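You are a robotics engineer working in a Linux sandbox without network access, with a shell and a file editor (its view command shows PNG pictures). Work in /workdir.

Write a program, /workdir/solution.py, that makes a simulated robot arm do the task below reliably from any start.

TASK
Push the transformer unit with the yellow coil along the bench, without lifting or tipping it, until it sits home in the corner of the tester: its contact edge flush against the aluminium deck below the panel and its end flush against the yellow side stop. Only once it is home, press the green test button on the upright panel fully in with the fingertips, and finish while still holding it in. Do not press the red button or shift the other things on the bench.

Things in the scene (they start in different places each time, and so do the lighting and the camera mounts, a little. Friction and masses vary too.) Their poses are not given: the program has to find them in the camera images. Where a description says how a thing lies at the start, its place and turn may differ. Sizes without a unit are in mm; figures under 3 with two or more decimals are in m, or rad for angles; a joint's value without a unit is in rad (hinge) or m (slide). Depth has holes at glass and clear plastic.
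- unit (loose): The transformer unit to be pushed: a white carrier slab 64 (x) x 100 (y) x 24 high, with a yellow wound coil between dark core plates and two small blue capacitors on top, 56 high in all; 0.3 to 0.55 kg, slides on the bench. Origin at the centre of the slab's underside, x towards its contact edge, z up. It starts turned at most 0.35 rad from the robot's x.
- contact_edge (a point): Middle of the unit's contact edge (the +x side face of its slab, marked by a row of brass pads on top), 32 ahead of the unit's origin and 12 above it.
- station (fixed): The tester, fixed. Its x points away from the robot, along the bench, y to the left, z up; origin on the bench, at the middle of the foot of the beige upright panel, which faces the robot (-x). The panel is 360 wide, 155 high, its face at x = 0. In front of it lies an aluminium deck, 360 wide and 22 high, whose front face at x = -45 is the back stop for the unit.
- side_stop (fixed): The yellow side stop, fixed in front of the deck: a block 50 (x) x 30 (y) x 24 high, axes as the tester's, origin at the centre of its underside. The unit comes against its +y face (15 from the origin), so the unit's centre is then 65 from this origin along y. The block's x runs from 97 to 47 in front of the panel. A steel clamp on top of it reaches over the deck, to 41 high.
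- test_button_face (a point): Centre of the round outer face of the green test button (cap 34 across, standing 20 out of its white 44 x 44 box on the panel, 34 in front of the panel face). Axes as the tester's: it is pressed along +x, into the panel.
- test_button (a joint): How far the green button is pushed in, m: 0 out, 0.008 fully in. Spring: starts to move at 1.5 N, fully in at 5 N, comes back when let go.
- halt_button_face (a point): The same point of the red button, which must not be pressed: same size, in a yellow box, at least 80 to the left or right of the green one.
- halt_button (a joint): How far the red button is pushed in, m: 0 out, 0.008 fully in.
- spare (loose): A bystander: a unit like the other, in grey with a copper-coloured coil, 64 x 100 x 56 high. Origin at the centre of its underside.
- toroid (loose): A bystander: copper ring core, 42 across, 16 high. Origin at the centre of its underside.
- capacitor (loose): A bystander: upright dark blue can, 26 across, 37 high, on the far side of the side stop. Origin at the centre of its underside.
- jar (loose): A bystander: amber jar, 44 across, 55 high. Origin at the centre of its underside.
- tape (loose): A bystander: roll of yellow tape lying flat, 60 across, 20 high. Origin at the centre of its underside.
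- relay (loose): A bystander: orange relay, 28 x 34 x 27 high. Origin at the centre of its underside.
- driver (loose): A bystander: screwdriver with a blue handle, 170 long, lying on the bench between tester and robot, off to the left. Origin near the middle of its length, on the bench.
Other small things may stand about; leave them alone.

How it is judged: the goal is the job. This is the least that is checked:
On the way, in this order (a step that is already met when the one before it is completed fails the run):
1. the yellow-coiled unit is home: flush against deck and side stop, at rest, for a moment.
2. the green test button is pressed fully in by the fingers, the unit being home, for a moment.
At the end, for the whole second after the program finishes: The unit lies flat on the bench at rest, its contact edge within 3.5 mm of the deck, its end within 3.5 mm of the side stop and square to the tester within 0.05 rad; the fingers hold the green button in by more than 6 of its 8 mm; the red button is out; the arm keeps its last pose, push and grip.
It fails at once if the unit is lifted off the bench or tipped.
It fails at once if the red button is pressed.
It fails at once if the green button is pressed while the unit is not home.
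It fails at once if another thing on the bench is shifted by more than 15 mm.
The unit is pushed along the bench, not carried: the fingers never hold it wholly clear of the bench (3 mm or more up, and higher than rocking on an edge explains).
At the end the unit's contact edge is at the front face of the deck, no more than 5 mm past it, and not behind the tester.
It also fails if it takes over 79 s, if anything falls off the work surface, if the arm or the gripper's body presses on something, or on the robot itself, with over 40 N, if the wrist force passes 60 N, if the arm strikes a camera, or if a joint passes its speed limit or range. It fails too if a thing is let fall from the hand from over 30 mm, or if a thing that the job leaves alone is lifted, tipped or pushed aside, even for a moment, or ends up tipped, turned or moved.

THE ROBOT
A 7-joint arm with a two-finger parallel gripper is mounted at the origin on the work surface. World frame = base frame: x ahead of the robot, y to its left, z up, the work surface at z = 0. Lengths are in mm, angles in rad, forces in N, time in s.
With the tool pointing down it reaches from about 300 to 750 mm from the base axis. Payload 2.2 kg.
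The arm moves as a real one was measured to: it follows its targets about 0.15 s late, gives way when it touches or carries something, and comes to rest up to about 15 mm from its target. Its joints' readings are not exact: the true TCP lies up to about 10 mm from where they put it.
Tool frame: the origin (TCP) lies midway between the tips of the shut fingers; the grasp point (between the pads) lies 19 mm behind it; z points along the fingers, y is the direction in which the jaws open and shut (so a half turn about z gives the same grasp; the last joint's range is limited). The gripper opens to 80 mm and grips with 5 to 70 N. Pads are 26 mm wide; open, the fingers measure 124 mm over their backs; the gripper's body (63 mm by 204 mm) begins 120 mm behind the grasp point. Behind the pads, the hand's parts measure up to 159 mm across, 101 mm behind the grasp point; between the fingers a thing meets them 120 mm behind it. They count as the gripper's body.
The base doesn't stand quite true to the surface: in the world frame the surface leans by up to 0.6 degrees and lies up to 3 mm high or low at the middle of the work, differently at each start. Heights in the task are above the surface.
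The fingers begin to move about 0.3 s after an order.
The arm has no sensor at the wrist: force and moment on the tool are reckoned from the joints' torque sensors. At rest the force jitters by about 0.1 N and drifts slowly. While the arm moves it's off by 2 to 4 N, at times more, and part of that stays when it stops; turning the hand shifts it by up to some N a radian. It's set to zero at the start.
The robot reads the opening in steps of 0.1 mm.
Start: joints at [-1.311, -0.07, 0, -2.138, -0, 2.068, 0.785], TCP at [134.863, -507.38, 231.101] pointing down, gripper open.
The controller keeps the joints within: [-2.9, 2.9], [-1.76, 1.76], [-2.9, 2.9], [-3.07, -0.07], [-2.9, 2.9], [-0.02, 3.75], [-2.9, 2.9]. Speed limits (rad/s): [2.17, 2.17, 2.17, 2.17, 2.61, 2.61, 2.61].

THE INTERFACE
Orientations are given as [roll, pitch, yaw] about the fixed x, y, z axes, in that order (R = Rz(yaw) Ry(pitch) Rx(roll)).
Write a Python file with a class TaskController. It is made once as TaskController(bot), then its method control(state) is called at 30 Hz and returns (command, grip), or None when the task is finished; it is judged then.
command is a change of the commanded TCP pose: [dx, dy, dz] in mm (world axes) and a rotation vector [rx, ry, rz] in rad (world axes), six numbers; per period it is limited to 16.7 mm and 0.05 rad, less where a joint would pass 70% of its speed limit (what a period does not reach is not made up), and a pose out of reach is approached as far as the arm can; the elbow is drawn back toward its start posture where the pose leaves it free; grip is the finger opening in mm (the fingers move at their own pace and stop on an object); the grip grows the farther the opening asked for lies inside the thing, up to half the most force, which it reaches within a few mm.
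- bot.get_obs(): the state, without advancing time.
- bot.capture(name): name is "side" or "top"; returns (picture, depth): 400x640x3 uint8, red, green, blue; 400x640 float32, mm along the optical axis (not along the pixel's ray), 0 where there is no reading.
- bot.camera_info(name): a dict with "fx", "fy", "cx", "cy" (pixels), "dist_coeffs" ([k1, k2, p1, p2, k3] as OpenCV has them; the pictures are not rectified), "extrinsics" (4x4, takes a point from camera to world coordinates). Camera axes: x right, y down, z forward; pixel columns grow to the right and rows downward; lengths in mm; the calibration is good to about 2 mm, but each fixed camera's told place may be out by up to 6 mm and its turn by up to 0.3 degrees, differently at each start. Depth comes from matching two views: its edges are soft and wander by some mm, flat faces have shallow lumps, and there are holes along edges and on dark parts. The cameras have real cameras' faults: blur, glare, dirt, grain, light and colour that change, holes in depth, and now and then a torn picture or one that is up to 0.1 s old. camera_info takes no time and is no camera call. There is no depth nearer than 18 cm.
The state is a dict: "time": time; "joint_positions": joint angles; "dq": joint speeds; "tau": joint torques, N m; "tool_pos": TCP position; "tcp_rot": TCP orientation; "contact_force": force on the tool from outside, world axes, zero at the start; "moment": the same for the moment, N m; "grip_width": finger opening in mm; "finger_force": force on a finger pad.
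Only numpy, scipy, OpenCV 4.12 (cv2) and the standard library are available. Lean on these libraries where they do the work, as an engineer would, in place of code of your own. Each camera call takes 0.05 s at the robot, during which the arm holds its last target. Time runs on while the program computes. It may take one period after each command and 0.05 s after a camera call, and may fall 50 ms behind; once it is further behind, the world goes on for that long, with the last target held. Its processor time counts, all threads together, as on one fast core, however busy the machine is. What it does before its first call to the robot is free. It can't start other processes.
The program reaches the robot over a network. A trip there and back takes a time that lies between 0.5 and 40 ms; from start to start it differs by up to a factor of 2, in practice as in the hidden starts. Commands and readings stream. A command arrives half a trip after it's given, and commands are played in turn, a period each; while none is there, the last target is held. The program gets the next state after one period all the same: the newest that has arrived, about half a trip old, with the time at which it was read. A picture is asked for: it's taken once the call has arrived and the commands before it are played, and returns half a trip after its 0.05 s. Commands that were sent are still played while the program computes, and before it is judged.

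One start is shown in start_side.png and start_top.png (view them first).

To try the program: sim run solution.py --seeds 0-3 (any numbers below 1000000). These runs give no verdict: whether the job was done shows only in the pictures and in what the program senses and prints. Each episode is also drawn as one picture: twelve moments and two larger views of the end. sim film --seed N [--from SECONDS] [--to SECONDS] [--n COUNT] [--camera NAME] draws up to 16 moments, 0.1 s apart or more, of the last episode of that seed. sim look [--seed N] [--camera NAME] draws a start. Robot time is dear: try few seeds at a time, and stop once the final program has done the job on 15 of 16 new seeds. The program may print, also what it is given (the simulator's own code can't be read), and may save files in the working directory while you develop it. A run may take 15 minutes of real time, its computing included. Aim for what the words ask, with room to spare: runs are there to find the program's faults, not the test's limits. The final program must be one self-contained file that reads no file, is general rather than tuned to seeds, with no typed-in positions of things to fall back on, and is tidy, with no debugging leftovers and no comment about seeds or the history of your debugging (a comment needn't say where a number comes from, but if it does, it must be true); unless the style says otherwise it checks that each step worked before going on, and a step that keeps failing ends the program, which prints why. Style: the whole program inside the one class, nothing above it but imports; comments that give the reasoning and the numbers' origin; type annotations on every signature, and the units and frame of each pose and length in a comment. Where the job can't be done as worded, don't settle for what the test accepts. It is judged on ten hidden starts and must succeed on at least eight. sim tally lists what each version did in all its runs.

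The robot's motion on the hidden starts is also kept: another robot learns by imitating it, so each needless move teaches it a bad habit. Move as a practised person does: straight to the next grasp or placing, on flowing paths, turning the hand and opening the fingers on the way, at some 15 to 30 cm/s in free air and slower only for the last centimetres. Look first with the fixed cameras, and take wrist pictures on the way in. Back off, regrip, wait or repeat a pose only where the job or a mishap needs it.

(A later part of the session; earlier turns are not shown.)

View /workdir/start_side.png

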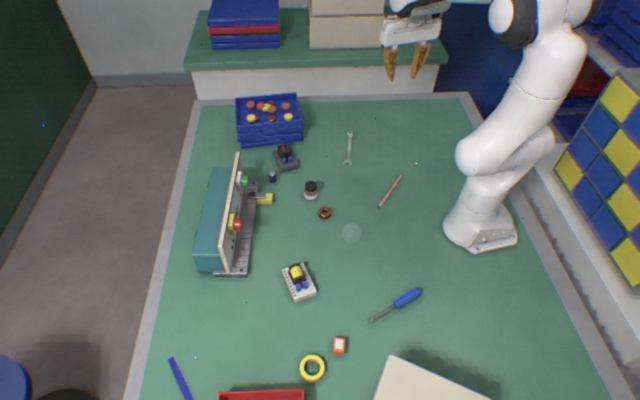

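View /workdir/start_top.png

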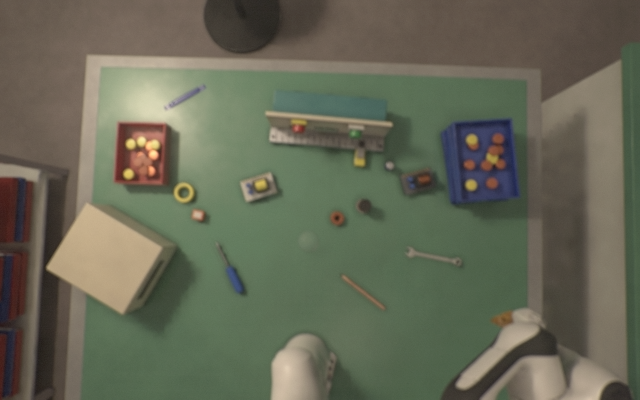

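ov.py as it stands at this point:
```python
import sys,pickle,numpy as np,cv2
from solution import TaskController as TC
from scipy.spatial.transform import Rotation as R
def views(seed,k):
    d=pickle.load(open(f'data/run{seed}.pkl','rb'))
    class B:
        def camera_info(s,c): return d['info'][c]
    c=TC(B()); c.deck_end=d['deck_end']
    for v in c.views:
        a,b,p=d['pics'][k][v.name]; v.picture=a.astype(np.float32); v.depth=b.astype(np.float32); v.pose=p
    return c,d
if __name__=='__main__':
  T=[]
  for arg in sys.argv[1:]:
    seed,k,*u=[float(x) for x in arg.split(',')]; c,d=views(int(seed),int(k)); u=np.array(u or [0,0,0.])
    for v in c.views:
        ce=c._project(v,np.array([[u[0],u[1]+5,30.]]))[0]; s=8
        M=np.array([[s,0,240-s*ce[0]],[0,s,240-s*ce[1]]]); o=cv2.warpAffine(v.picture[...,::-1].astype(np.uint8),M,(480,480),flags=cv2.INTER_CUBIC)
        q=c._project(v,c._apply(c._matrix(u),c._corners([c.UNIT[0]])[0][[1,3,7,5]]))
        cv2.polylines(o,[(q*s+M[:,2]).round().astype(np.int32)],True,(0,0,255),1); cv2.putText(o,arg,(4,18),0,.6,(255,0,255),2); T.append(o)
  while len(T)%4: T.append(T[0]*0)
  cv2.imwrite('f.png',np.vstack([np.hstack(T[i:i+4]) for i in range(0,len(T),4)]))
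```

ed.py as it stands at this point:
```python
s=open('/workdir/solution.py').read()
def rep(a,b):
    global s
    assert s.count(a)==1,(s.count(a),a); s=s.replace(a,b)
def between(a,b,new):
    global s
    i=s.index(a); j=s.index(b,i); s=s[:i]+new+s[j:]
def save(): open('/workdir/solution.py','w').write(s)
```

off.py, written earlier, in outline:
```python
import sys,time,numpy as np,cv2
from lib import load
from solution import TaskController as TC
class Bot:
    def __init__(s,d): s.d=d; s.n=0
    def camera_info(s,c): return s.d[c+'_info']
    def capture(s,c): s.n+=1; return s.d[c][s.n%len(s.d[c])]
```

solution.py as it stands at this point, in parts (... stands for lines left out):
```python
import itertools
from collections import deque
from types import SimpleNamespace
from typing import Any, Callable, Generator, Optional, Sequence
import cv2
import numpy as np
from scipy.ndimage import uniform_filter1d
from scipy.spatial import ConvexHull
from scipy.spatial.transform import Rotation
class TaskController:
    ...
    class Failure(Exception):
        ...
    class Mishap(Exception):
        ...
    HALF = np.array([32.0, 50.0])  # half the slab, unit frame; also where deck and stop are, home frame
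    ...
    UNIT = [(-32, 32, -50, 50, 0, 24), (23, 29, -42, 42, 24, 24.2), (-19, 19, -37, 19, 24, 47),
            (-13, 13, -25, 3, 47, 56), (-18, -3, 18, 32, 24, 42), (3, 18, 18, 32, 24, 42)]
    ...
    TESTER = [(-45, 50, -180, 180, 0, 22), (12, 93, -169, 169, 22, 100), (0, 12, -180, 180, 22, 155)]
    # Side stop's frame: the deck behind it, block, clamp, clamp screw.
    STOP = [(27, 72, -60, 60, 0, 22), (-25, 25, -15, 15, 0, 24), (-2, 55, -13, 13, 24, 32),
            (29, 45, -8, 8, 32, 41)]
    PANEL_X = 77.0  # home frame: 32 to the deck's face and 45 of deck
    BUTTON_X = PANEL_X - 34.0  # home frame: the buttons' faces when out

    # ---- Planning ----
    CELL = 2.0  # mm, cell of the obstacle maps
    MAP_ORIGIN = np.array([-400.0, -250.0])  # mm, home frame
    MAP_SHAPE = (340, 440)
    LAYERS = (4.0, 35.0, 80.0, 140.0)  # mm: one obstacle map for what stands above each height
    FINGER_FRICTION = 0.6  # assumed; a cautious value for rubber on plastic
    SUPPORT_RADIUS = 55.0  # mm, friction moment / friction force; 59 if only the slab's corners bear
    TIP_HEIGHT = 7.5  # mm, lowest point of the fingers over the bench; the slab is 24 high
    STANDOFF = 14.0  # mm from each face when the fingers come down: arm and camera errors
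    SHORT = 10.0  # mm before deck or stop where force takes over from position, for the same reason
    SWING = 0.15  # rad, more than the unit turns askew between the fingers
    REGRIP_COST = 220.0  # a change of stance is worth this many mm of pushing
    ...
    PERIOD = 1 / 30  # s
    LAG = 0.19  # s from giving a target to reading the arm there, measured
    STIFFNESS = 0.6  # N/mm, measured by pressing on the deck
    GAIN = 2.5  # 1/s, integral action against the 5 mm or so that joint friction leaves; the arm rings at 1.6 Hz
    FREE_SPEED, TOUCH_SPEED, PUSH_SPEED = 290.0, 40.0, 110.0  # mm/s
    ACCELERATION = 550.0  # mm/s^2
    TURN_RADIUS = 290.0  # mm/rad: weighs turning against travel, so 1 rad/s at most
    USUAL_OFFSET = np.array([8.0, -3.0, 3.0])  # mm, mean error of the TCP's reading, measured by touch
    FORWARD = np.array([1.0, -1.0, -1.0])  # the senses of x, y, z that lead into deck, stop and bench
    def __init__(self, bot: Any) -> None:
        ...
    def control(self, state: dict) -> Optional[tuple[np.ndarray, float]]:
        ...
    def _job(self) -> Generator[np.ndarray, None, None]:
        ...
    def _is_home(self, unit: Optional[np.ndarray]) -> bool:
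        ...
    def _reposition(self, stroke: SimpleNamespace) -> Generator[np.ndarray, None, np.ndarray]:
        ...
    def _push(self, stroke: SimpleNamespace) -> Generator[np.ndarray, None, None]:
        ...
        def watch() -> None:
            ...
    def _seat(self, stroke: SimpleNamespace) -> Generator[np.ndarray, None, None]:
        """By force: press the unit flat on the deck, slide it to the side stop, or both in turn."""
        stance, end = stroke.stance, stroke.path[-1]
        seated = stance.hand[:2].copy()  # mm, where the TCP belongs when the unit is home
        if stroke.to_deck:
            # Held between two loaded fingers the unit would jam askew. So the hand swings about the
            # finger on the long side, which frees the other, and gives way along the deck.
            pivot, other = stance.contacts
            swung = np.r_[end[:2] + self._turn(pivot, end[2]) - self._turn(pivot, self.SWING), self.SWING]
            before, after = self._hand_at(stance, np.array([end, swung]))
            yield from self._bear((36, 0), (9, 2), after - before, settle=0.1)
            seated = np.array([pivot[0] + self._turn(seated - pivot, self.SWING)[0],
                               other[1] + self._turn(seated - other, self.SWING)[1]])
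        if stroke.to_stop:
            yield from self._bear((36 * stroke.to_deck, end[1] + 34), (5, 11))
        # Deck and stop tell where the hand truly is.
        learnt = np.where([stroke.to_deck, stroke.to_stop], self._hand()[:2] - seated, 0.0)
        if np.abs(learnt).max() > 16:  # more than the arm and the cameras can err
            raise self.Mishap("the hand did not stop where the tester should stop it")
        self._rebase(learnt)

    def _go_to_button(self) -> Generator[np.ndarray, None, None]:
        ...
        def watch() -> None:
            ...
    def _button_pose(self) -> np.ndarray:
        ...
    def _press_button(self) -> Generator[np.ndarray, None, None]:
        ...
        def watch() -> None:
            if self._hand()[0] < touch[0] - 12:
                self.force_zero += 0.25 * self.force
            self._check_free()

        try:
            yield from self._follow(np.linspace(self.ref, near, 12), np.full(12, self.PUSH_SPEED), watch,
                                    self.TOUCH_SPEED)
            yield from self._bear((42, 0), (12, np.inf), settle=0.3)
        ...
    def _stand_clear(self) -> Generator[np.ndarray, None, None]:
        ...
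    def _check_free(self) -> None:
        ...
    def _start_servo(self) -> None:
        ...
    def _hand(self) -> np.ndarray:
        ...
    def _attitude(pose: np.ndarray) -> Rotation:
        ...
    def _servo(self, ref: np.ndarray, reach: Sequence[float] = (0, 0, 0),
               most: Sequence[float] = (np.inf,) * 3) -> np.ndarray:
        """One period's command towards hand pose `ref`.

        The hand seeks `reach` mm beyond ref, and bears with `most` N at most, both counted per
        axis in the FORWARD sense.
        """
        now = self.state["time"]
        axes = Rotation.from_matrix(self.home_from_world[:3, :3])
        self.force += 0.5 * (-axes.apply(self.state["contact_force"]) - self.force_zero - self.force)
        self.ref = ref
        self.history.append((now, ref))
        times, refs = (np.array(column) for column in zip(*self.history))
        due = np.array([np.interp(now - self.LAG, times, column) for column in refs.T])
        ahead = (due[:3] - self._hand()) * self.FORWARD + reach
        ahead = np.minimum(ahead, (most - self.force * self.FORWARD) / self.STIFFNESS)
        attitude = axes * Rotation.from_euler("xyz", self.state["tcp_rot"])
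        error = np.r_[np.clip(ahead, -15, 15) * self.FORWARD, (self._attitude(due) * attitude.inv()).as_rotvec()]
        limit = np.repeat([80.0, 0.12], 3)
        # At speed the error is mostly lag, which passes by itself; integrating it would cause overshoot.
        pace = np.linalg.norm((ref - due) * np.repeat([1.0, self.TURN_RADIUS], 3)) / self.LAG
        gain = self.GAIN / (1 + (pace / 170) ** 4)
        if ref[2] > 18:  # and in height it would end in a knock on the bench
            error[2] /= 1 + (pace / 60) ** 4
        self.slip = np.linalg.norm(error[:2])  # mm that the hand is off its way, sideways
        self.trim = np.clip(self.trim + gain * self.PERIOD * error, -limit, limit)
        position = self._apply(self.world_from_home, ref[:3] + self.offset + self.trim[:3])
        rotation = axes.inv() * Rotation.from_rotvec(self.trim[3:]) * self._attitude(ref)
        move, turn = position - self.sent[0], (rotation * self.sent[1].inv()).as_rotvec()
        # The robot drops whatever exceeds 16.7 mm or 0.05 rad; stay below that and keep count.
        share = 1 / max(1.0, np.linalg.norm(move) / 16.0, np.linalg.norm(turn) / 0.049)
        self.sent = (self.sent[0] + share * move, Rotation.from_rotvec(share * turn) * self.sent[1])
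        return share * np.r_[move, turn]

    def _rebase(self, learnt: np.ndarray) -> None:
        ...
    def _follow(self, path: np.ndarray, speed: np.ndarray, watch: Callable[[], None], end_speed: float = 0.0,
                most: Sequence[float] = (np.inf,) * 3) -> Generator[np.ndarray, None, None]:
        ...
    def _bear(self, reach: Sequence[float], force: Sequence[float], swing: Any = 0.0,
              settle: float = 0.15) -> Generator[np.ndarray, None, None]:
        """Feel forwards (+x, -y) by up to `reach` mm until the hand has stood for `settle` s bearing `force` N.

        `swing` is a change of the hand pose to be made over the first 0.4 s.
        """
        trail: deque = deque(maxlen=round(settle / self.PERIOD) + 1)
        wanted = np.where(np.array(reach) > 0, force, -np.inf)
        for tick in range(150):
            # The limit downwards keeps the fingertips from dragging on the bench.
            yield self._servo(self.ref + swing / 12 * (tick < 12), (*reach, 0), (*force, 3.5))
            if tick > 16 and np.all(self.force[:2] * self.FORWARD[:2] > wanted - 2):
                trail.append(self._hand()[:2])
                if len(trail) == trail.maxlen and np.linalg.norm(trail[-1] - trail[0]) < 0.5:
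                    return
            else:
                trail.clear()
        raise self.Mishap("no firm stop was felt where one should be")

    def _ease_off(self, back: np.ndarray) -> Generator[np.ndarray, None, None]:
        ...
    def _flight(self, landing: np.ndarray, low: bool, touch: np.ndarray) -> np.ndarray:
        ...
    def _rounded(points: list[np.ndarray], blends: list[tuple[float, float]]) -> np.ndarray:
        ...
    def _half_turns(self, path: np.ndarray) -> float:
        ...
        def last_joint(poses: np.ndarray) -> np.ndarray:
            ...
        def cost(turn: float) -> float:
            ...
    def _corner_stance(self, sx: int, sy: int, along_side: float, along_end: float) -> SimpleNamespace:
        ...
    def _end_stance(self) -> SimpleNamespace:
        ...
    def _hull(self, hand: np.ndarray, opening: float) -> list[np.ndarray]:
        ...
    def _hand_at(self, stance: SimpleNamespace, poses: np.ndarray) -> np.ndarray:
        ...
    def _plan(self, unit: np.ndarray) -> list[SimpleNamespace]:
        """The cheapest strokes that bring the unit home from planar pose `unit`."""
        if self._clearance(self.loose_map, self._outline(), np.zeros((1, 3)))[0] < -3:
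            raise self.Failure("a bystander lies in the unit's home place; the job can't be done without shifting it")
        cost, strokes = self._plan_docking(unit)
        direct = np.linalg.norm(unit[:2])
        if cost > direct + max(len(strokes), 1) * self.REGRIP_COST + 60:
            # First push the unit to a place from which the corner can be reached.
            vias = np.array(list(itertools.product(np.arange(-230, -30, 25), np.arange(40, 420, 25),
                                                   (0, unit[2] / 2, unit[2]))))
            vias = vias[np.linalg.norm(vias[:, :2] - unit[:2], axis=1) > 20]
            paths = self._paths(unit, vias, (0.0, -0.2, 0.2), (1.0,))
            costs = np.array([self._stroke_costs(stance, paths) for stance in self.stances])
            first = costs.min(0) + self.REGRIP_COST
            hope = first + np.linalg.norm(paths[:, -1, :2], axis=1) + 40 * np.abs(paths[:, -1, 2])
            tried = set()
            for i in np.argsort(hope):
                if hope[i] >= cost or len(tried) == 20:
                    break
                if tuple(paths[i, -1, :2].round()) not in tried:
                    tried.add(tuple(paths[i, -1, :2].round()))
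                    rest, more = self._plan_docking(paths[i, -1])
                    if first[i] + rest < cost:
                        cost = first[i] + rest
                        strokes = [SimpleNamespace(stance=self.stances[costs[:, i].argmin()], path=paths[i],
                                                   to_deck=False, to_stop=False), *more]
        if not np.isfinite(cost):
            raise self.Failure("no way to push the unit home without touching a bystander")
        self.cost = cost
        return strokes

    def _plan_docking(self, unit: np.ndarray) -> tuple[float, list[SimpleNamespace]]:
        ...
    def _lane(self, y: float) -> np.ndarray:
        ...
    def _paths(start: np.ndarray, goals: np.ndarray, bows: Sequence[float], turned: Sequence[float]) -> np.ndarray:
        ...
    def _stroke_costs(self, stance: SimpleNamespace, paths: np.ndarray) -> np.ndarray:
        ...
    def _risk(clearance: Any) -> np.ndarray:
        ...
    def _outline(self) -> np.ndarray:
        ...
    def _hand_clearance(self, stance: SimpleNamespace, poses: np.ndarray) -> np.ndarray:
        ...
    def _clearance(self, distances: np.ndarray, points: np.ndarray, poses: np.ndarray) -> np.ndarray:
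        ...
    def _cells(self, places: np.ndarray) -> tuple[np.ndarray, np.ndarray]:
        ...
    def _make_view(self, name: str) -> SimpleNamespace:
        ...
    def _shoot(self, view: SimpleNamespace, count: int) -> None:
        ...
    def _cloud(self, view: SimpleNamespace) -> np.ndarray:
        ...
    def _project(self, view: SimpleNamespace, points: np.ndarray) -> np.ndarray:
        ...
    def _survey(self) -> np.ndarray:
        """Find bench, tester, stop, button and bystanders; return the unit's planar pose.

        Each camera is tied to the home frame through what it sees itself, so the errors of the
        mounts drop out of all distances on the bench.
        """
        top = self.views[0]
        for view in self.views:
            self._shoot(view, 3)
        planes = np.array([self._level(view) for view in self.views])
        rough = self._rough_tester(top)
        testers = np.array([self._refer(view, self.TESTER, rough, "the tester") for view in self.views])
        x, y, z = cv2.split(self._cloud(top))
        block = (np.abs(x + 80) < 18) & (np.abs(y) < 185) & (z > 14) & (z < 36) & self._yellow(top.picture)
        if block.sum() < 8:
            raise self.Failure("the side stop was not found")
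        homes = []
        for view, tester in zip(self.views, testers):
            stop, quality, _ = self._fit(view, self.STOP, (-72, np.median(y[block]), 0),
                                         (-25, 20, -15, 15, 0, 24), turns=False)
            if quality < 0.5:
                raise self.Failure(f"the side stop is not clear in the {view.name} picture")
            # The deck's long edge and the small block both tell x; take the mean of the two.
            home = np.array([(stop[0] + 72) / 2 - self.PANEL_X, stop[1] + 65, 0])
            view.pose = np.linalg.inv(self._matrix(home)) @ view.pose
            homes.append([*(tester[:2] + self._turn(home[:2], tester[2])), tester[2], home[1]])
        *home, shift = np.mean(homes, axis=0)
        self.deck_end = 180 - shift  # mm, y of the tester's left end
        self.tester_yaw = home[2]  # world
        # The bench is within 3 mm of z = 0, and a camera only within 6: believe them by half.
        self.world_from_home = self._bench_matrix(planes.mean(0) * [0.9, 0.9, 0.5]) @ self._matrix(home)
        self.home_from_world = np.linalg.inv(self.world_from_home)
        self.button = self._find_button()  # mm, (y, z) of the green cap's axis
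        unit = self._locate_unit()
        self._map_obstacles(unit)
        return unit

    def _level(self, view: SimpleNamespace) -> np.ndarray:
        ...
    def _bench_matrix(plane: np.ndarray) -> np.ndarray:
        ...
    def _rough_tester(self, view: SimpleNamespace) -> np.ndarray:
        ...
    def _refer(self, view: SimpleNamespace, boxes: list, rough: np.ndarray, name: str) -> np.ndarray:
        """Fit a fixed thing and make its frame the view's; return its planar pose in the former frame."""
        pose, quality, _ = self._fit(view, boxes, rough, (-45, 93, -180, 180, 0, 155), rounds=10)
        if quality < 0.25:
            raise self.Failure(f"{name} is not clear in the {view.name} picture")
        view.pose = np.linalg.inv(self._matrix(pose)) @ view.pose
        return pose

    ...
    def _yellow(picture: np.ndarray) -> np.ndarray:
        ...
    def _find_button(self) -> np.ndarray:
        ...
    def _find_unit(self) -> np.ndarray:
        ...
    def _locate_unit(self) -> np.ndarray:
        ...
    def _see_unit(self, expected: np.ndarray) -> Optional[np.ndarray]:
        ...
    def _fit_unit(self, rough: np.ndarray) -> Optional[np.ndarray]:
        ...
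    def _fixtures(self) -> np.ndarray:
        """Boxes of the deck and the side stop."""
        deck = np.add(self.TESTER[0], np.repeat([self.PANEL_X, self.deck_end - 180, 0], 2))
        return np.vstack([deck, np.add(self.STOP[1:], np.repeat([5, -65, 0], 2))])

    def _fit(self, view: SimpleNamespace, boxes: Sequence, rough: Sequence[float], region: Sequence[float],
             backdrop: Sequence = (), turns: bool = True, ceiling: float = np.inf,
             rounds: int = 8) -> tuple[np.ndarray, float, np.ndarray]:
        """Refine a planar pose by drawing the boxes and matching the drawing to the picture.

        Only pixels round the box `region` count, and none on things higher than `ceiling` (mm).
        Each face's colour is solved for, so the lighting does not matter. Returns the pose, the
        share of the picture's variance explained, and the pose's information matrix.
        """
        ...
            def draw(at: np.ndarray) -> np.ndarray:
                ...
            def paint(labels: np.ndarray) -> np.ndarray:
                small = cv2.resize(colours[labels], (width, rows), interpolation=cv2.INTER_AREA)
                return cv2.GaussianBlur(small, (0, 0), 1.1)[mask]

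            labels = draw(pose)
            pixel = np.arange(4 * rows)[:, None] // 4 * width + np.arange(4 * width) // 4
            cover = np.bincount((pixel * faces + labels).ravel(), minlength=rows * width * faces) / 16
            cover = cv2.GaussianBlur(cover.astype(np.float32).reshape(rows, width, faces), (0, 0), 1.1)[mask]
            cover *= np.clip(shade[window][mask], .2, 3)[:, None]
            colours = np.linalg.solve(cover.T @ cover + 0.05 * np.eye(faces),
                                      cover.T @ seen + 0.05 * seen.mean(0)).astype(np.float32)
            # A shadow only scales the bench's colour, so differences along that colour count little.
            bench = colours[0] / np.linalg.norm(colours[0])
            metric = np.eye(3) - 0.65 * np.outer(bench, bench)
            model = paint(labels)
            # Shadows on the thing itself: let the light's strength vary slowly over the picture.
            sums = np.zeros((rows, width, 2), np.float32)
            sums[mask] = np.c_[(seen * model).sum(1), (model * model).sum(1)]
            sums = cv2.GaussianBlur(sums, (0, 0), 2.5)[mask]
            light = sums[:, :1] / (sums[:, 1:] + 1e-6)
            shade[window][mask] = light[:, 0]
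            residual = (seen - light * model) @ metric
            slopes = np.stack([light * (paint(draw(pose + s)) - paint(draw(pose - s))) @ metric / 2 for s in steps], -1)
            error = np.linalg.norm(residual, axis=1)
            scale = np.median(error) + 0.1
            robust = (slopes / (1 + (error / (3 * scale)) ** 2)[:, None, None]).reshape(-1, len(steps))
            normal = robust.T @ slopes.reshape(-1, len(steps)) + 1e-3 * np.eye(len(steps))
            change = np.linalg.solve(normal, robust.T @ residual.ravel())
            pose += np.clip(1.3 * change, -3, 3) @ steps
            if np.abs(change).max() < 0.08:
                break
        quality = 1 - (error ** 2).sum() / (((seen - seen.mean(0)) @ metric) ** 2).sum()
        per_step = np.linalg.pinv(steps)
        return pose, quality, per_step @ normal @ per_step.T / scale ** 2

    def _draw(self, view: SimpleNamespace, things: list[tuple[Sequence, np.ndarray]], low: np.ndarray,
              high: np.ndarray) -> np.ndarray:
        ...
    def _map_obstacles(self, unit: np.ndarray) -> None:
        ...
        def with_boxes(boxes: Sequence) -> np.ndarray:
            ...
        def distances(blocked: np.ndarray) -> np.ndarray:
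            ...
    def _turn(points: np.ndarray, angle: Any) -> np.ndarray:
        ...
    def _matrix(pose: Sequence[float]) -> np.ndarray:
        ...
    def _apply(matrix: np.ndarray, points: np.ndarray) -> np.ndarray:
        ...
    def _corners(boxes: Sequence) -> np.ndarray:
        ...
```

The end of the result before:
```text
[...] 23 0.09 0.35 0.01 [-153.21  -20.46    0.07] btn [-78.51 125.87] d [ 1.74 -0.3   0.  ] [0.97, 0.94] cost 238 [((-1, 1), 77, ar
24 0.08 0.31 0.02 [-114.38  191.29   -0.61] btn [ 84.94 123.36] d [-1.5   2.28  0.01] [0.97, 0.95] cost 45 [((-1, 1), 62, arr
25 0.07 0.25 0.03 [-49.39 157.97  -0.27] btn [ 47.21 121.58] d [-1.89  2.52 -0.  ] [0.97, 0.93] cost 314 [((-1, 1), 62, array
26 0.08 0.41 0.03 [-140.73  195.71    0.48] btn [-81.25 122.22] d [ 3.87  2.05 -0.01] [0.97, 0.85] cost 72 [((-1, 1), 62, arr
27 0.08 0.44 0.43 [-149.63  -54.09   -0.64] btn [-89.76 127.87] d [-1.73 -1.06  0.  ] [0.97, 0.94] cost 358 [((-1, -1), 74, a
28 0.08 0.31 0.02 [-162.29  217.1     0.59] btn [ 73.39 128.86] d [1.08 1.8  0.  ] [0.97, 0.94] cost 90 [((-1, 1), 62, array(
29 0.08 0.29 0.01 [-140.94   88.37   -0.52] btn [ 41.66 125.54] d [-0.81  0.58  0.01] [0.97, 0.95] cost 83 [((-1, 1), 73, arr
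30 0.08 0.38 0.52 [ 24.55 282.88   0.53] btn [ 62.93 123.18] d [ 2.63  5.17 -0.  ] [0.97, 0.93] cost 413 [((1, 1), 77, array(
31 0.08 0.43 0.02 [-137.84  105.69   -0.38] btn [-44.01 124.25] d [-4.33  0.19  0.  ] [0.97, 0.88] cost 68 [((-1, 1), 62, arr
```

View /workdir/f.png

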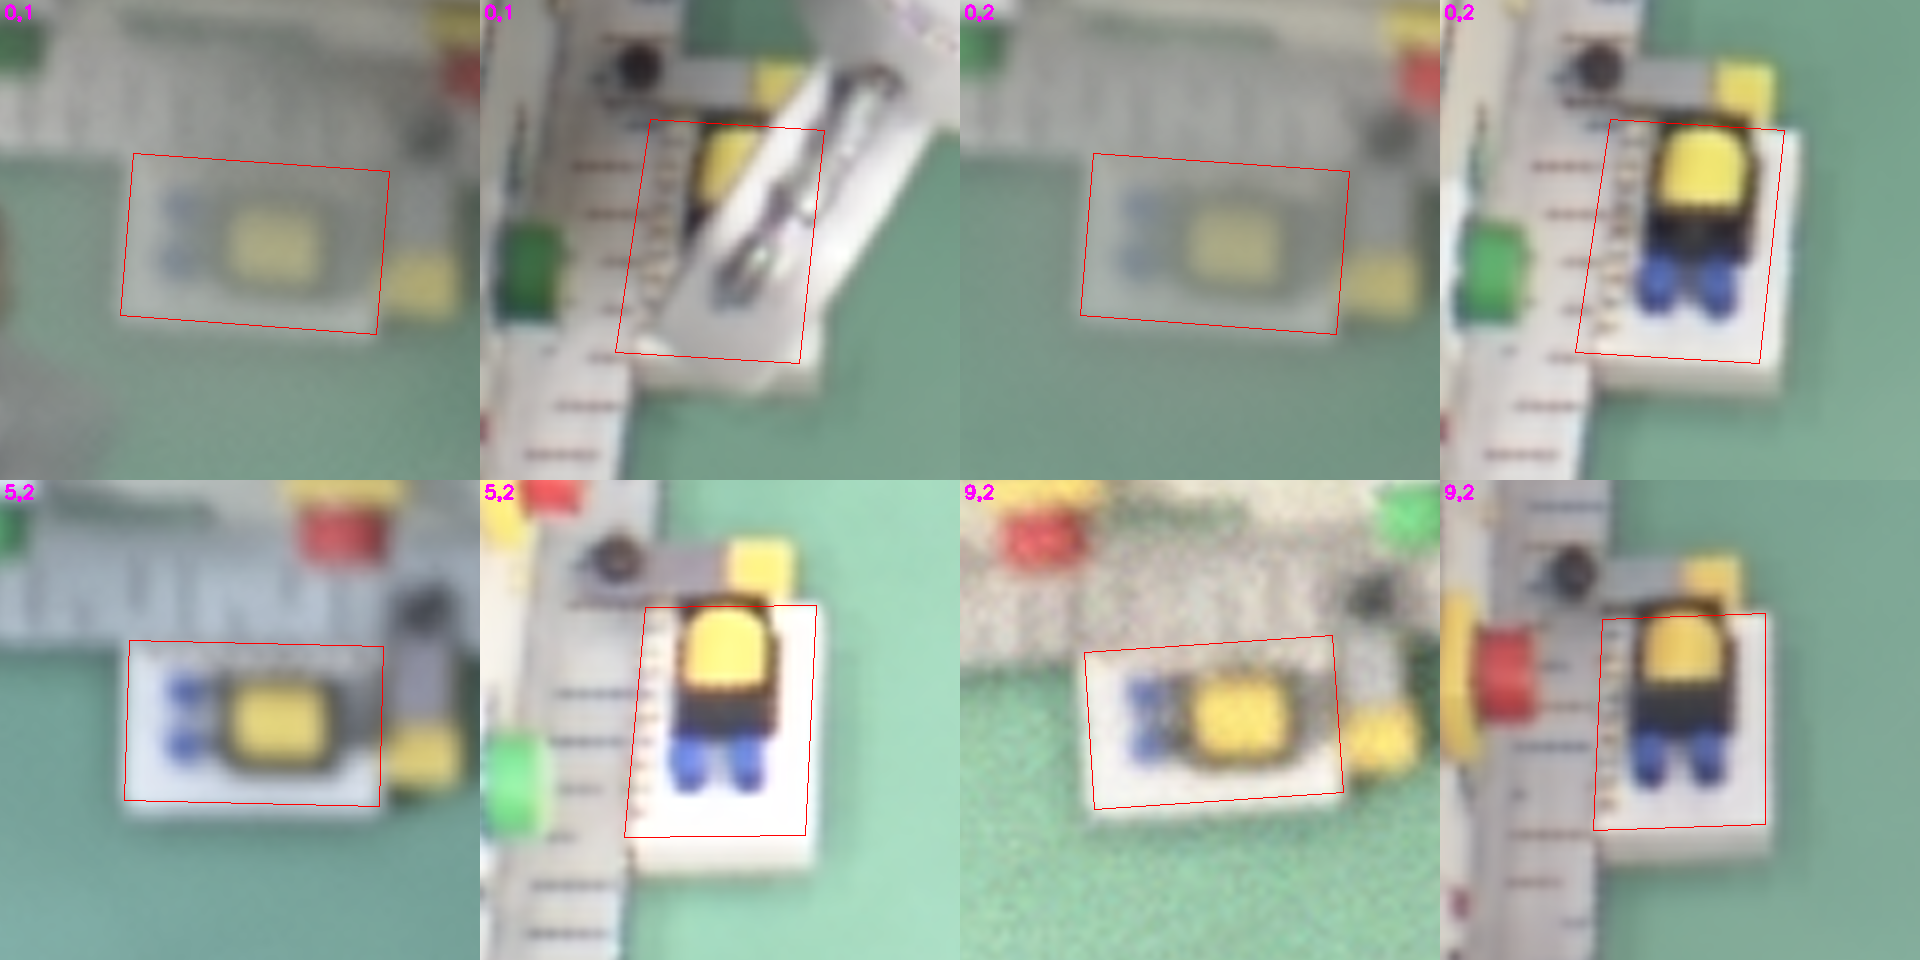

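```bash
cd /workdir; cat > dr.py <<'E'
from ov import *
np.set_printoptions(precision=2,suppress=True)
T=[]
for seed in (0,5,9,23,12,25):
    c0,d=views(seed,0)
    for k in range(len(d['pics'])):
        c,_=views(seed,k); out=[]
        for v0,v in zip(c0.views,c.views):
            q=c._project(v,np.array([[60,c.deck_end-180,80.]]))[0].astype(int); 
            w=np.s_[q[1]-70:q[1]+70,q[0]-45:q[0]+5] if v.name=='side' else np.s_[q[1]-45:q[1]+3,q[0]-75:q[0]+75]
            a,b=(cv2.cvtColor(x.picture[w],cv2.COLOR_RGB2GRAY) for x in (v0,v)); M=np.eye(2,3,dtype=np.float32)
            out.append(cv2.findTransformECC(a,b,M,cv2.MOTION_TRANSLATION)[1][:,2])
            if seed in(0,5) and k in(0,2):
                ce=c._project(v,np.array([[20,0,30.]]))[0]; s=5
                M=np.array([[s,0,240-s*ce[0]],[0,s,240-s*ce[1]]]); o=cv2.warpAffine(v.picture[...,::-1].astype(np.uint8),M,(480,480),flags=cv2.INTER_CUBIC)
                for b in c._fixtures()[:2]:
                    q=c._project(v,c._corners([b])[0][[1,3,7,5]]); cv2.polylines(o,[(q*s+M[:,2]).round().astype(np.int32)],True,(0,0,255),1)
                T.append(o)
        print(seed,k,*out)
cv2.imwrite('f.png',np.vstack([np.hstack(T[i:i+4]) for i in range(0,len(T),4)]))
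E
python3 dr.py
```

View /workdir/f.png

```text
0 0 [0. 0.] [-0. -0.]
0 1 [-0.85 -0.21] [-0.25  0.38]
0 2 [-0.03  0.02] [-0.01 -0.  ]
5 0 [-0. -0.] [-0.  0.]
5 1 [-0.21 -0.13] [-0.26  0.39]
5 2 [-0.02 -0.02] [-0.02  0.04]
9 0 [0. 0.] [ 0. -0.]
9 1 [-0.25 -0.02] [-0.06  0.15]
9 2 [0.   0.01] [ 0.01 -0.07]
23 0 [-0. -0.] [ 0. -0.]
23 1 [-0.05  0.02] [ 0.06 -0.  ]
23 2 [ 0.01 -0.  ] [0.05 0.03]
12 0 [ 0. -0.] [-0.  0.]
12 1 [ 0.04 -0.02] [ 0.39 -0.4 ]
12 2 [0.08 0.01] [ 0.36 -0.39]
25 0 [-0. -0.] [-0.  0.]
25 1 [ 0.17 -0.07] [0.01 0.17]
25 2 [ 0.22 -0.01] [0.   0.07]
```

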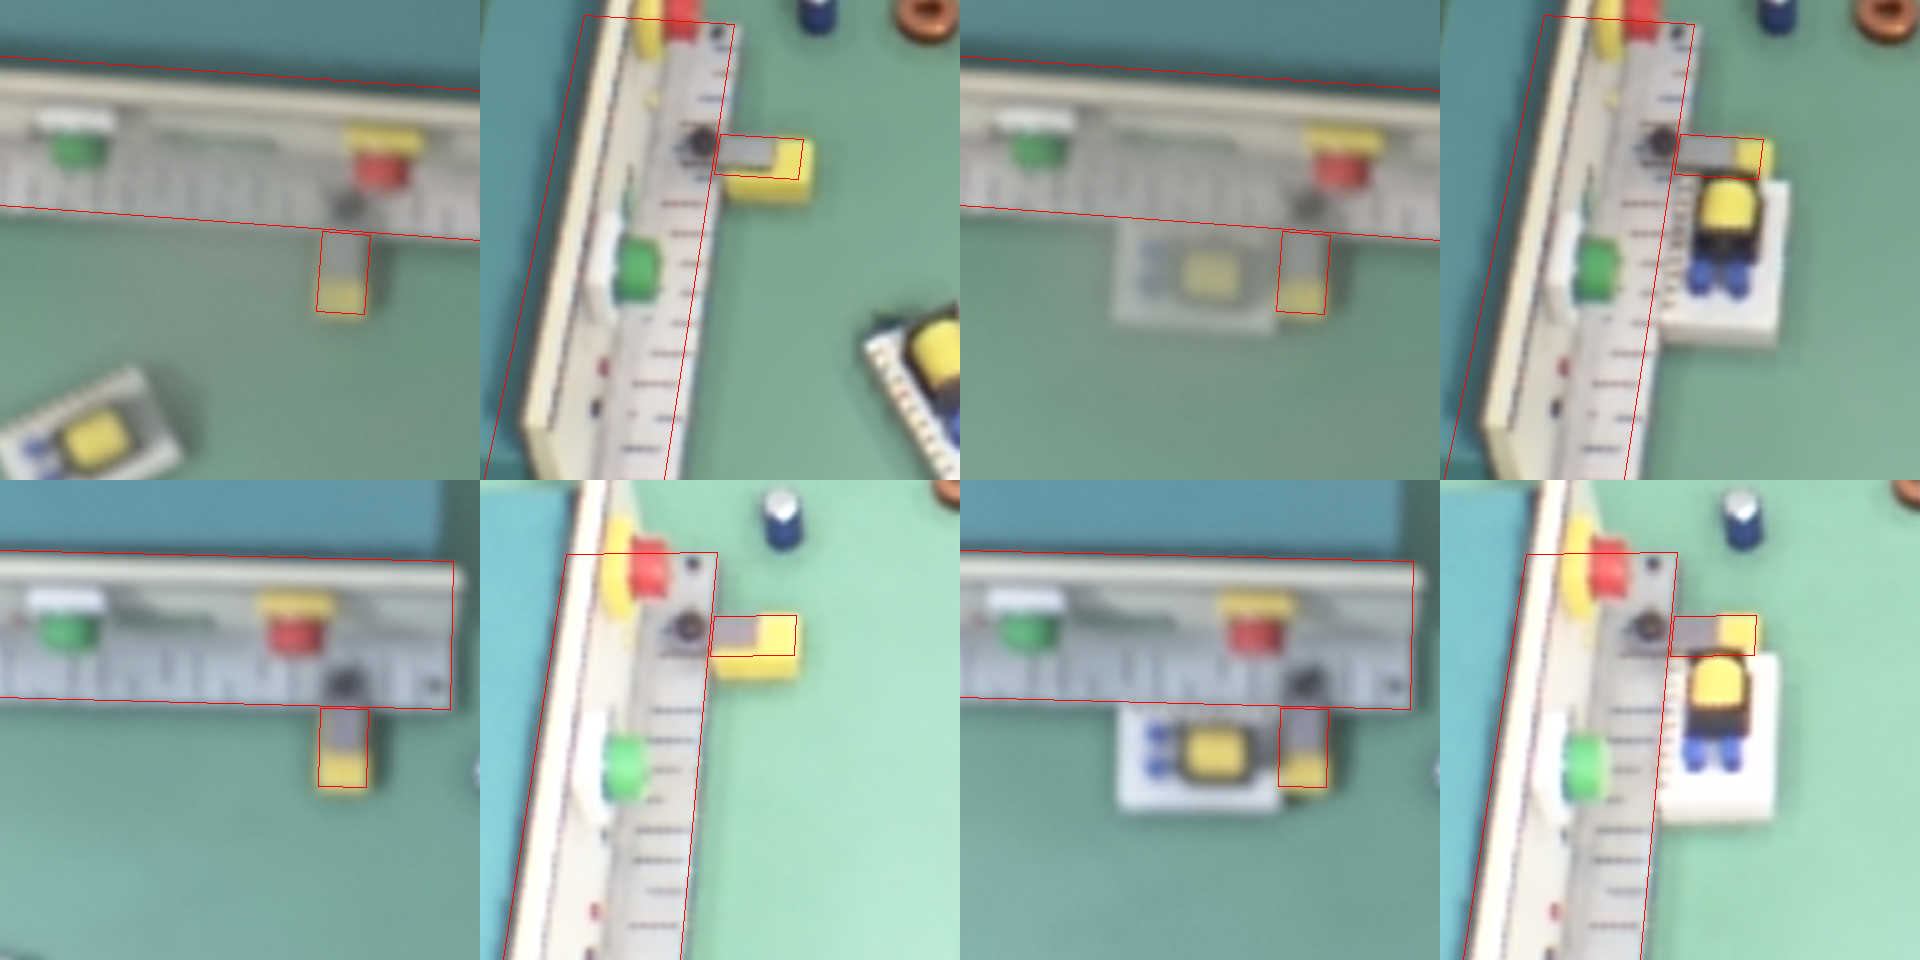

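```bash
cd /workdir; mkdir -p data/b2; cp data/run{0,23,5,12,25,9}.pkl data/b2/; python3 - <<'E'
from ed import *
between("            cover *= np.clip(shade","            error = np.linalg.norm(residual","""            cover *= shade[window][mask][:, None]
            solver = np.linalg.solve(cover.T @ cover + self.RG * np.eye(faces), cover.T)
            colours = (seen.mean(0) + solver @ (seen - shade[window][mask][:, None] * seen.mean(0))).astype(np.float32)
            # A shadow only scales the bench's colour, so differences along that colour count little.
            bench = colours[0] / np.linalg.norm(colours[0])
            metric = np.eye(3) - 0.65 * np.outer(bench, bench)
            model = paint(labels)

            def light_in(image: np.ndarray) -> np.ndarray:
                \"\"\"The slowly varying factor that brings the drawing nearest to `image`.\"\"\"
                sums = np.zeros((rows, width, 2), np.float32)
                sums[mask] = np.c_[(image * model).sum(1), (model * model).sum(1)]
                sums = cv2.GaussianBlur(sums, (0, 0), shadow)[mask]
                return sums[:, :1] / (sums[:, 1:] + 1e-6)

            light = light_in(seen)
            shade[window][mask] = light[:, 0].clip(0.2, 3)
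            residual = (seen - light * model) @ metric
            slopes = []
            for step in steps:
                slope = light * (paint(draw(pose + step)) - paint(draw(pose - step))) / 2
                if self.VP:
                    slope -= cover @ (solver @ slope) * self.VP
                    slope -= light_in(slope) * model
                slopes.append(slope @ metric)
            slopes = np.stack(slopes, -1)
""")
rep("rounds: int = 8)","rounds: int = 8, shadow: float = 2.5)")
rep("rounds=10)","rounds=self.RT, shadow=self.ST)")
rep("turns=False)","turns=False, shadow=self.SS)")
rep("(stop[0] + 72) / 2","(stop[0] + 72) * self.WS")
rep("np.clip(1.3 * change, -3, 3)","np.clip((1.0 if self.VP else 1.3) * change, -2, 2)")
rep("    CELL = 2.0","    RG, VP, RT, ST, SS, WS = .05, 0, 10, 2.5, 2.5, .5\n    CELL = 2.0")
save()
E
cat > ft2.py <<'E'
import sys,pickle,numpy as np,cv2,itertools,glob,time
from multiprocessing import Pool
from solution import TaskController as TC
np.set_printoptions(precision=2,suppress=True,linewidth=220); cv2.setNumThreads(1)
files=sorted(glob.glob('data/b2/*'))+[f'data/old/run{s}.pkl' for s in (11,27,2,19,8,15,30,5,23)]+sorted(glob.glob('data/b3/*'))
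D=[pickle.load(open(f,'rb')) for f in files]
def one(d):
    class B:
        k=0
        def camera_info(s,c): return d['info'][c]
        def capture(s,c): a,b,_=d['pics'][s.k][c]; return a,b.astype(np.float32)
    b=B(); c=TC(b); c._map_obstacles=lambda u:0; t=time.process_time(); c._survey(); t=time.process_time()-t; f0=c.fits[1][1]-c.fits[0][1]
    b.k=-1; c.fits=[]; u=c._see_unit(np.zeros(3)); R=[c.fits[0][1],c.fits[1][1],u,f0]; b.k=-2; p=c._see_unit(np.zeros(3))
    return np.array(R+[u*np.nan if p is None else p-u,[t,0,0]])*[1,1,50]
def var(kw):
    for k,v in kw.items(): setattr(TC,k,v)
    R=np.array([one(d) for d in D]); rms=lambda a:np.sqrt(np.nanmean(a**2,0))
    return f"{list(kw.values())} top {R[:,0].mean(0)}{R[:,0].std(0)} side {R[:,1].mean(0)}{R[:,1].std(0)} both {R[:,2].mean(0)}{R[:,2].std(0)} start {rms(R[:,3])} part {rms(R[:,4])} t{R[:,5,0].mean():.2f}"+(f"\n{R[:,:5].reshape(len(R),-1)}" if len(sys.argv)>2 else '')
if __name__=='__main__':
    g=eval(sys.argv[1])
    for r in Pool(4).map(var,[dict(zip(g,v)) for v in itertools.product(*g.values())]): print(r)
E
OMP_NUM_THREADS=1 OPENBLAS_NUM_THREADS=1 python3 ft2.py "dict(VP=(0,1),RG=(.05,2),ST=(2.5,8),WS=(0,1))"
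```

```text
[0, 0.05, 2.5, 0] top [-1.97  0.27 -0.12][0.9  0.63 0.59] side [-2.57  0.06 -0.21][1.76 0.57 0.88] both [-2.27  0.17 -0.18][1.18 0.47 0.73] start [2.24 2.04 0.33] part [1.06 0.43 0.56] t0.35
[0, 0.05, 2.5, 1] top [-0.76  0.23 -0.12][1.03 0.6  0.6 ] side [-0.46  0.24 -0.33][0.76 0.53 0.98] both [-0.63  0.21 -0.26][0.81 0.48 0.8 ] start [1.97 2.03 0.36] part [0.69 0.3  0.58] t0.34
[0, 0.05, 8, 0] top [-1.67  0.27 -0.2 ][0.82 0.62 0.6 ] side [-2.24 -0.01 -0.24][1.96 0.53 0.92] both [-1.94  0.14 -0.22][1.25 0.46 0.75] start [2.39 2.02 0.28] part [1.07 0.42 0.56] t0.33
[0, 0.05, 8, 1] top [-0.64  0.27 -0.15][1.02 0.58 0.62] side [-0.41  0.15 -0.37][0.79 0.5  0.98] both [-0.53  0.21 -0.3 ][0.82 0.46 0.82] start [1.92 2.   0.3 ] part [0.69 0.3  0.62] t0.32
[0, 2, 2.5, 0] top [-2.58  0.36 -0.59][0.88 0.39 0.67] side [-2.96  0.62 -0.49][2.27 0.58 0.99] both [-2.8   0.43 -0.52][1.5  0.36 0.76] start [2.33 2.12 0.46] part [1.29 0.32 0.72] t0.29
[0, 2, 2.5, 1] top [-0.35  0.35 -0.64][0.81 0.37 0.71] side [-0.1   0.59 -0.51][0.73 0.57 0.95] both [-0.25  0.42 -0.59][0.63 0.37 0.79] start [1.89 2.13 0.46] part [0.72 0.3  0.72] t0.28
[0, 2, 8, 0] top [-2.14  0.36 -0.62][0.78 0.4  0.67] side [-2.62  0.6  -0.48][2.49 0.58 1.03] both [-2.4   0.42 -0.55][1.57 0.38 0.79] start [2.47 2.08 0.43] part [1.39 0.31 0.81] t0.29
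[0, 2, 8, 1] top [-0.34  0.35 -0.63][0.83 0.39 0.69] side [-0.1   0.59 -0.51][0.76 0.57 0.94] both [-0.24  0.42 -0.6 ][0.64 0.38 0.79] start [1.91 2.08 0.44] part [0.75 0.3  0.67] t0.28
[1, 0.05, 2.5, 0] top [-2.71  0.27 -0.18][0.89 0.79 0.64] side [-2.2   0.04 -0.19][0.8  0.58 0.95] both [-2.39  0.19 -0.18][0.69 0.56 0.75] start [2.03 2.07 0.37] part [0.82 0.45 0.64] t0.31
[1, 0.05, 2.5, 1] top [ 0.01  0.26 -0.14][1.35 0.77 0.71] side [-0.2   0.08 -0.28][0.86 0.59 1.06] both [-0.16  0.16 -0.17][0.9  0.55 0.9 ] start [1.93 2.07 0.37] part [0.77 0.43 0.77] t0.31
[1, 0.05, 8, 0] top [-2.16  0.27 -0.16][0.84 0.77 0.62] side [-2.3  -0.02 -0.11][2.12 0.54 1.  ] both [-2.32  0.15 -0.12][1.59 0.54 0.75] start [2.43 1.97 0.35] part [1.39 0.47 0.67] t0.31
[1, 0.05, 8, 1] top [ 0.07  0.26 -0.12][1.31 0.77 0.66] side [-0.16  0.04 -0.28][0.89 0.56 1.08] both [-0.12  0.15 -0.17][0.88 0.56 0.91] start [1.86 1.96 0.38] part [0.79 0.44 0.76] t0.30
[1, 2, 2.5, 0] top [-3.01  0.4  -0.48][0.9  0.47 0.7 ] side [-2.4   0.31 -0.48][0.89 0.74 0.91] both [-2.64  0.36 -0.48][0.76 0.46 0.74] start [2.05 2.19 0.48] part [0.86 0.37 0.58] t0.29
[1, 2, 2.5, 1] top [-0.65  0.37 -0.47][1.04 0.47 0.8 ] side [-0.27  0.29 -0.49][0.75 0.73 0.96] both [-0.46  0.33 -0.49][0.73 0.45 0.84] start [1.95 2.19 0.47] part [0.82 0.36 0.8 ] t0.29
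[1, 2, 8, 0] top [-2.45  0.38 -0.48][0.84 0.49 0.69] side [-2.6   0.26 -0.49][2.37 0.73 0.97] both [-2.56  0.33 -0.45][1.59 0.45 0.77] start [2.46 2.12 0.49] part [1.38 0.38 0.65] t0.29
[1, 2, 8, 1] top [-0.62  0.36 -0.47][1.1  0.48 0.73] side [-0.28  0.27 -0.47][0.73 0.71 1.  ] both [-0.45  0.32 -0.49][0.73 0.46 0.85] start [1.94 2.12 0.47] part [0.83 0.35 0.75] t0.30
```

```bash
cd /workdir; python3 - <<'E'
from ed import *
rep("    RG, VP, RT, ST, SS, WS = .05, 0, 10, 2.5, 2.5, .5\n","")
rep("rounds: int = 8, shadow: float = 2.5)","rounds: int = 8)")
rep("rounds=self.RT, shadow=self.ST)","rounds=12)")
rep("turns=False, shadow=self.SS)","turns=False)")
rep("""            # The deck's long edge and the small block both tell x; take the mean of the two.
            home = np.array([(stop[0] + 72) * self.WS - self.PANEL_X, stop[1] + 65, 0])""","""            # The yellow block tells x and y more sharply than the grey deck does.
            home = stop + (-5, 65, 0)""")
rep("(1.0 if self.VP else 1.3) * change","change")
rep("self.RG * np.eye(faces)","np.eye(faces)")
rep("(0, 0), shadow)","(0, 0), 2.5)")
rep("""                if self.VP:
                    slope -= cover @ (solver @ slope) * self.VP
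                    slope -= light_in(slope) * model
                slopes.append(slope @ metric)""","""                # What a change of colours or of light could mimic says nothing about the pose.
                slope -= cover @ (solver @ slope)
                slopes.append((slope - light_in(slope) * model) @ metric)""")
rep("wanted = np.where(np.array(reach) > 0, force, -np.inf)","enough = np.where(np.array(reach) > 0, 0.65 * np.array(force), -np.inf)")
rep("> wanted - 2)","> enough)")
rep("(36, 0), (9, 2)","(42, 0), (12, 2)")
rep("(36 * stroke.to_deck, end[1] + 34), (5, 11)","(42 * stroke.to_deck, end[1] + 42), (5, 15)")
rep("(42, 0), (12, np.inf)","(46, 0), (15, np.inf)")
rep("np.clip(ahead, -15, 15)","np.clip(ahead, -17, 17)")
rep("self._clearance(self.loose_map, self._outline(), np.zeros((1, 3)))[0] < -3:","self._clearance(self.loose_map, np.vstack([self._outline(), self._outline() / 3]), np.zeros(3)) < -3:")
save()
E
cat > st.py <<'E'
from off import *
from multiprocessing import Pool
cv2.setNumThreads(1)
def job(i):
    d=load(i); c=TC(Bot(d)); c.state=d['st']; u=c._survey(); rng=np.random.default_rng(i); Q=[]
    home=c._clearance(c.loose_map,c._outline(),np.zeros(3))
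    good=[f[2] for f in c.fits]; c.fits=[]
    for dlt in ((0,0,0),(8,-8,.15),(-12,10,-.2),(25,0,0),(0,30,0),(20,20,.5)):
        c.fits=[]; c._fit_unit(u+dlt); Q+= [(f[2],np.abs((f[1]-u)*[1,1,50]).max()) for f in c.fits]
    c.fits=[]; c._fit_unit(np.zeros(3)); Q+=[(f[2],99) for f in c.fits]
    out=[]
    if home>=-3:
      while len(out)<14:
        w=c._apply(c.home_from_world,np.array([rng.uniform(425,680),rng.uniform(0,330),0])); p=np.array([w[0],w[1],rng.uniform(-.7,.7)])
        if c._clearance(c.maps[0],np.vstack([c._outline(),c._outline()/3]),p)<22: continue
        t=time.time()
        try: st=c._plan(p); cost=c.cost-np.hypot(*p[:2])-220*(len(st)-1)
        except c.Failure: st=[]; cost=np.inf
        out.append((i,p,len(st),cost,time.time()-t,drawplan(c,p,st,f'{i} {cost:.0f}')))
    return home,Q,out
R=Pool(4).map(job,range(32))
print('home clr',np.sort([r[0] for r in R])[:8])
Q=np.array([q for r in R for q in r[1]]); print('good q',np.percentile(Q[Q[:,1]<5,0],[0,2,10,50]),(Q[:,1]<5).sum(),'bad q',np.percentile(Q[Q[:,1]>7,0],[50,75,90,100]),(Q[:,1]>7).sum())
print('converged by offset',(Q[:,1]<5).reshape(32,-1).mean(0))
O=[o for r in R for o in r[2]]; print(len(O),np.bincount([o[2] for o in O]),np.percentile([o[3] for o in O if o[2]],[50,75,90,97]),max(o[4] for o in O),np.mean([o[4]>.2 for o in O]))
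O.sort(key=lambda o:-o[3]); T=[o[5] for o in O[:24]]
cv2.imwrite('plan.png',np.vstack([np.hstack(T[i:i+6]) for i in range(0,24,6)]))
E
OMP_NUM_THREADS=1 OPENBLAS_NUM_THREADS=1 python3 st.py; OMP_NUM_THREADS=1 python3 ft2.py "dict(X=(0,))"
```

View /workdir/plan.png

```text
home clr [-8.79  2.   12.   16.   20.39 22.   23.58 34.  ]
good q [0.75 0.81 0.86 0.95] 210 bad q [0.68 0.8  0.95 0.98] 224
converged by offset [1.   1.   1.   1.   1.   1.   0.25 0.31 0.   0.   0.   0.   0.   0.  ]
434 [  0 300 115  19] [112.38 165.28 256.   316.73] 0.9369821548461914 0.22350230414746544
[0] top [-0.48  0.33 -0.36][1.11 0.56 0.78] side [-0.25  0.12 -0.51][0.75 0.65 1.  ] both [-0.37  0.26 -0.43][0.75 0.51 0.88] start [1.94 2.08 0.44] part [0.84 0.32 0.75] t0.39
```

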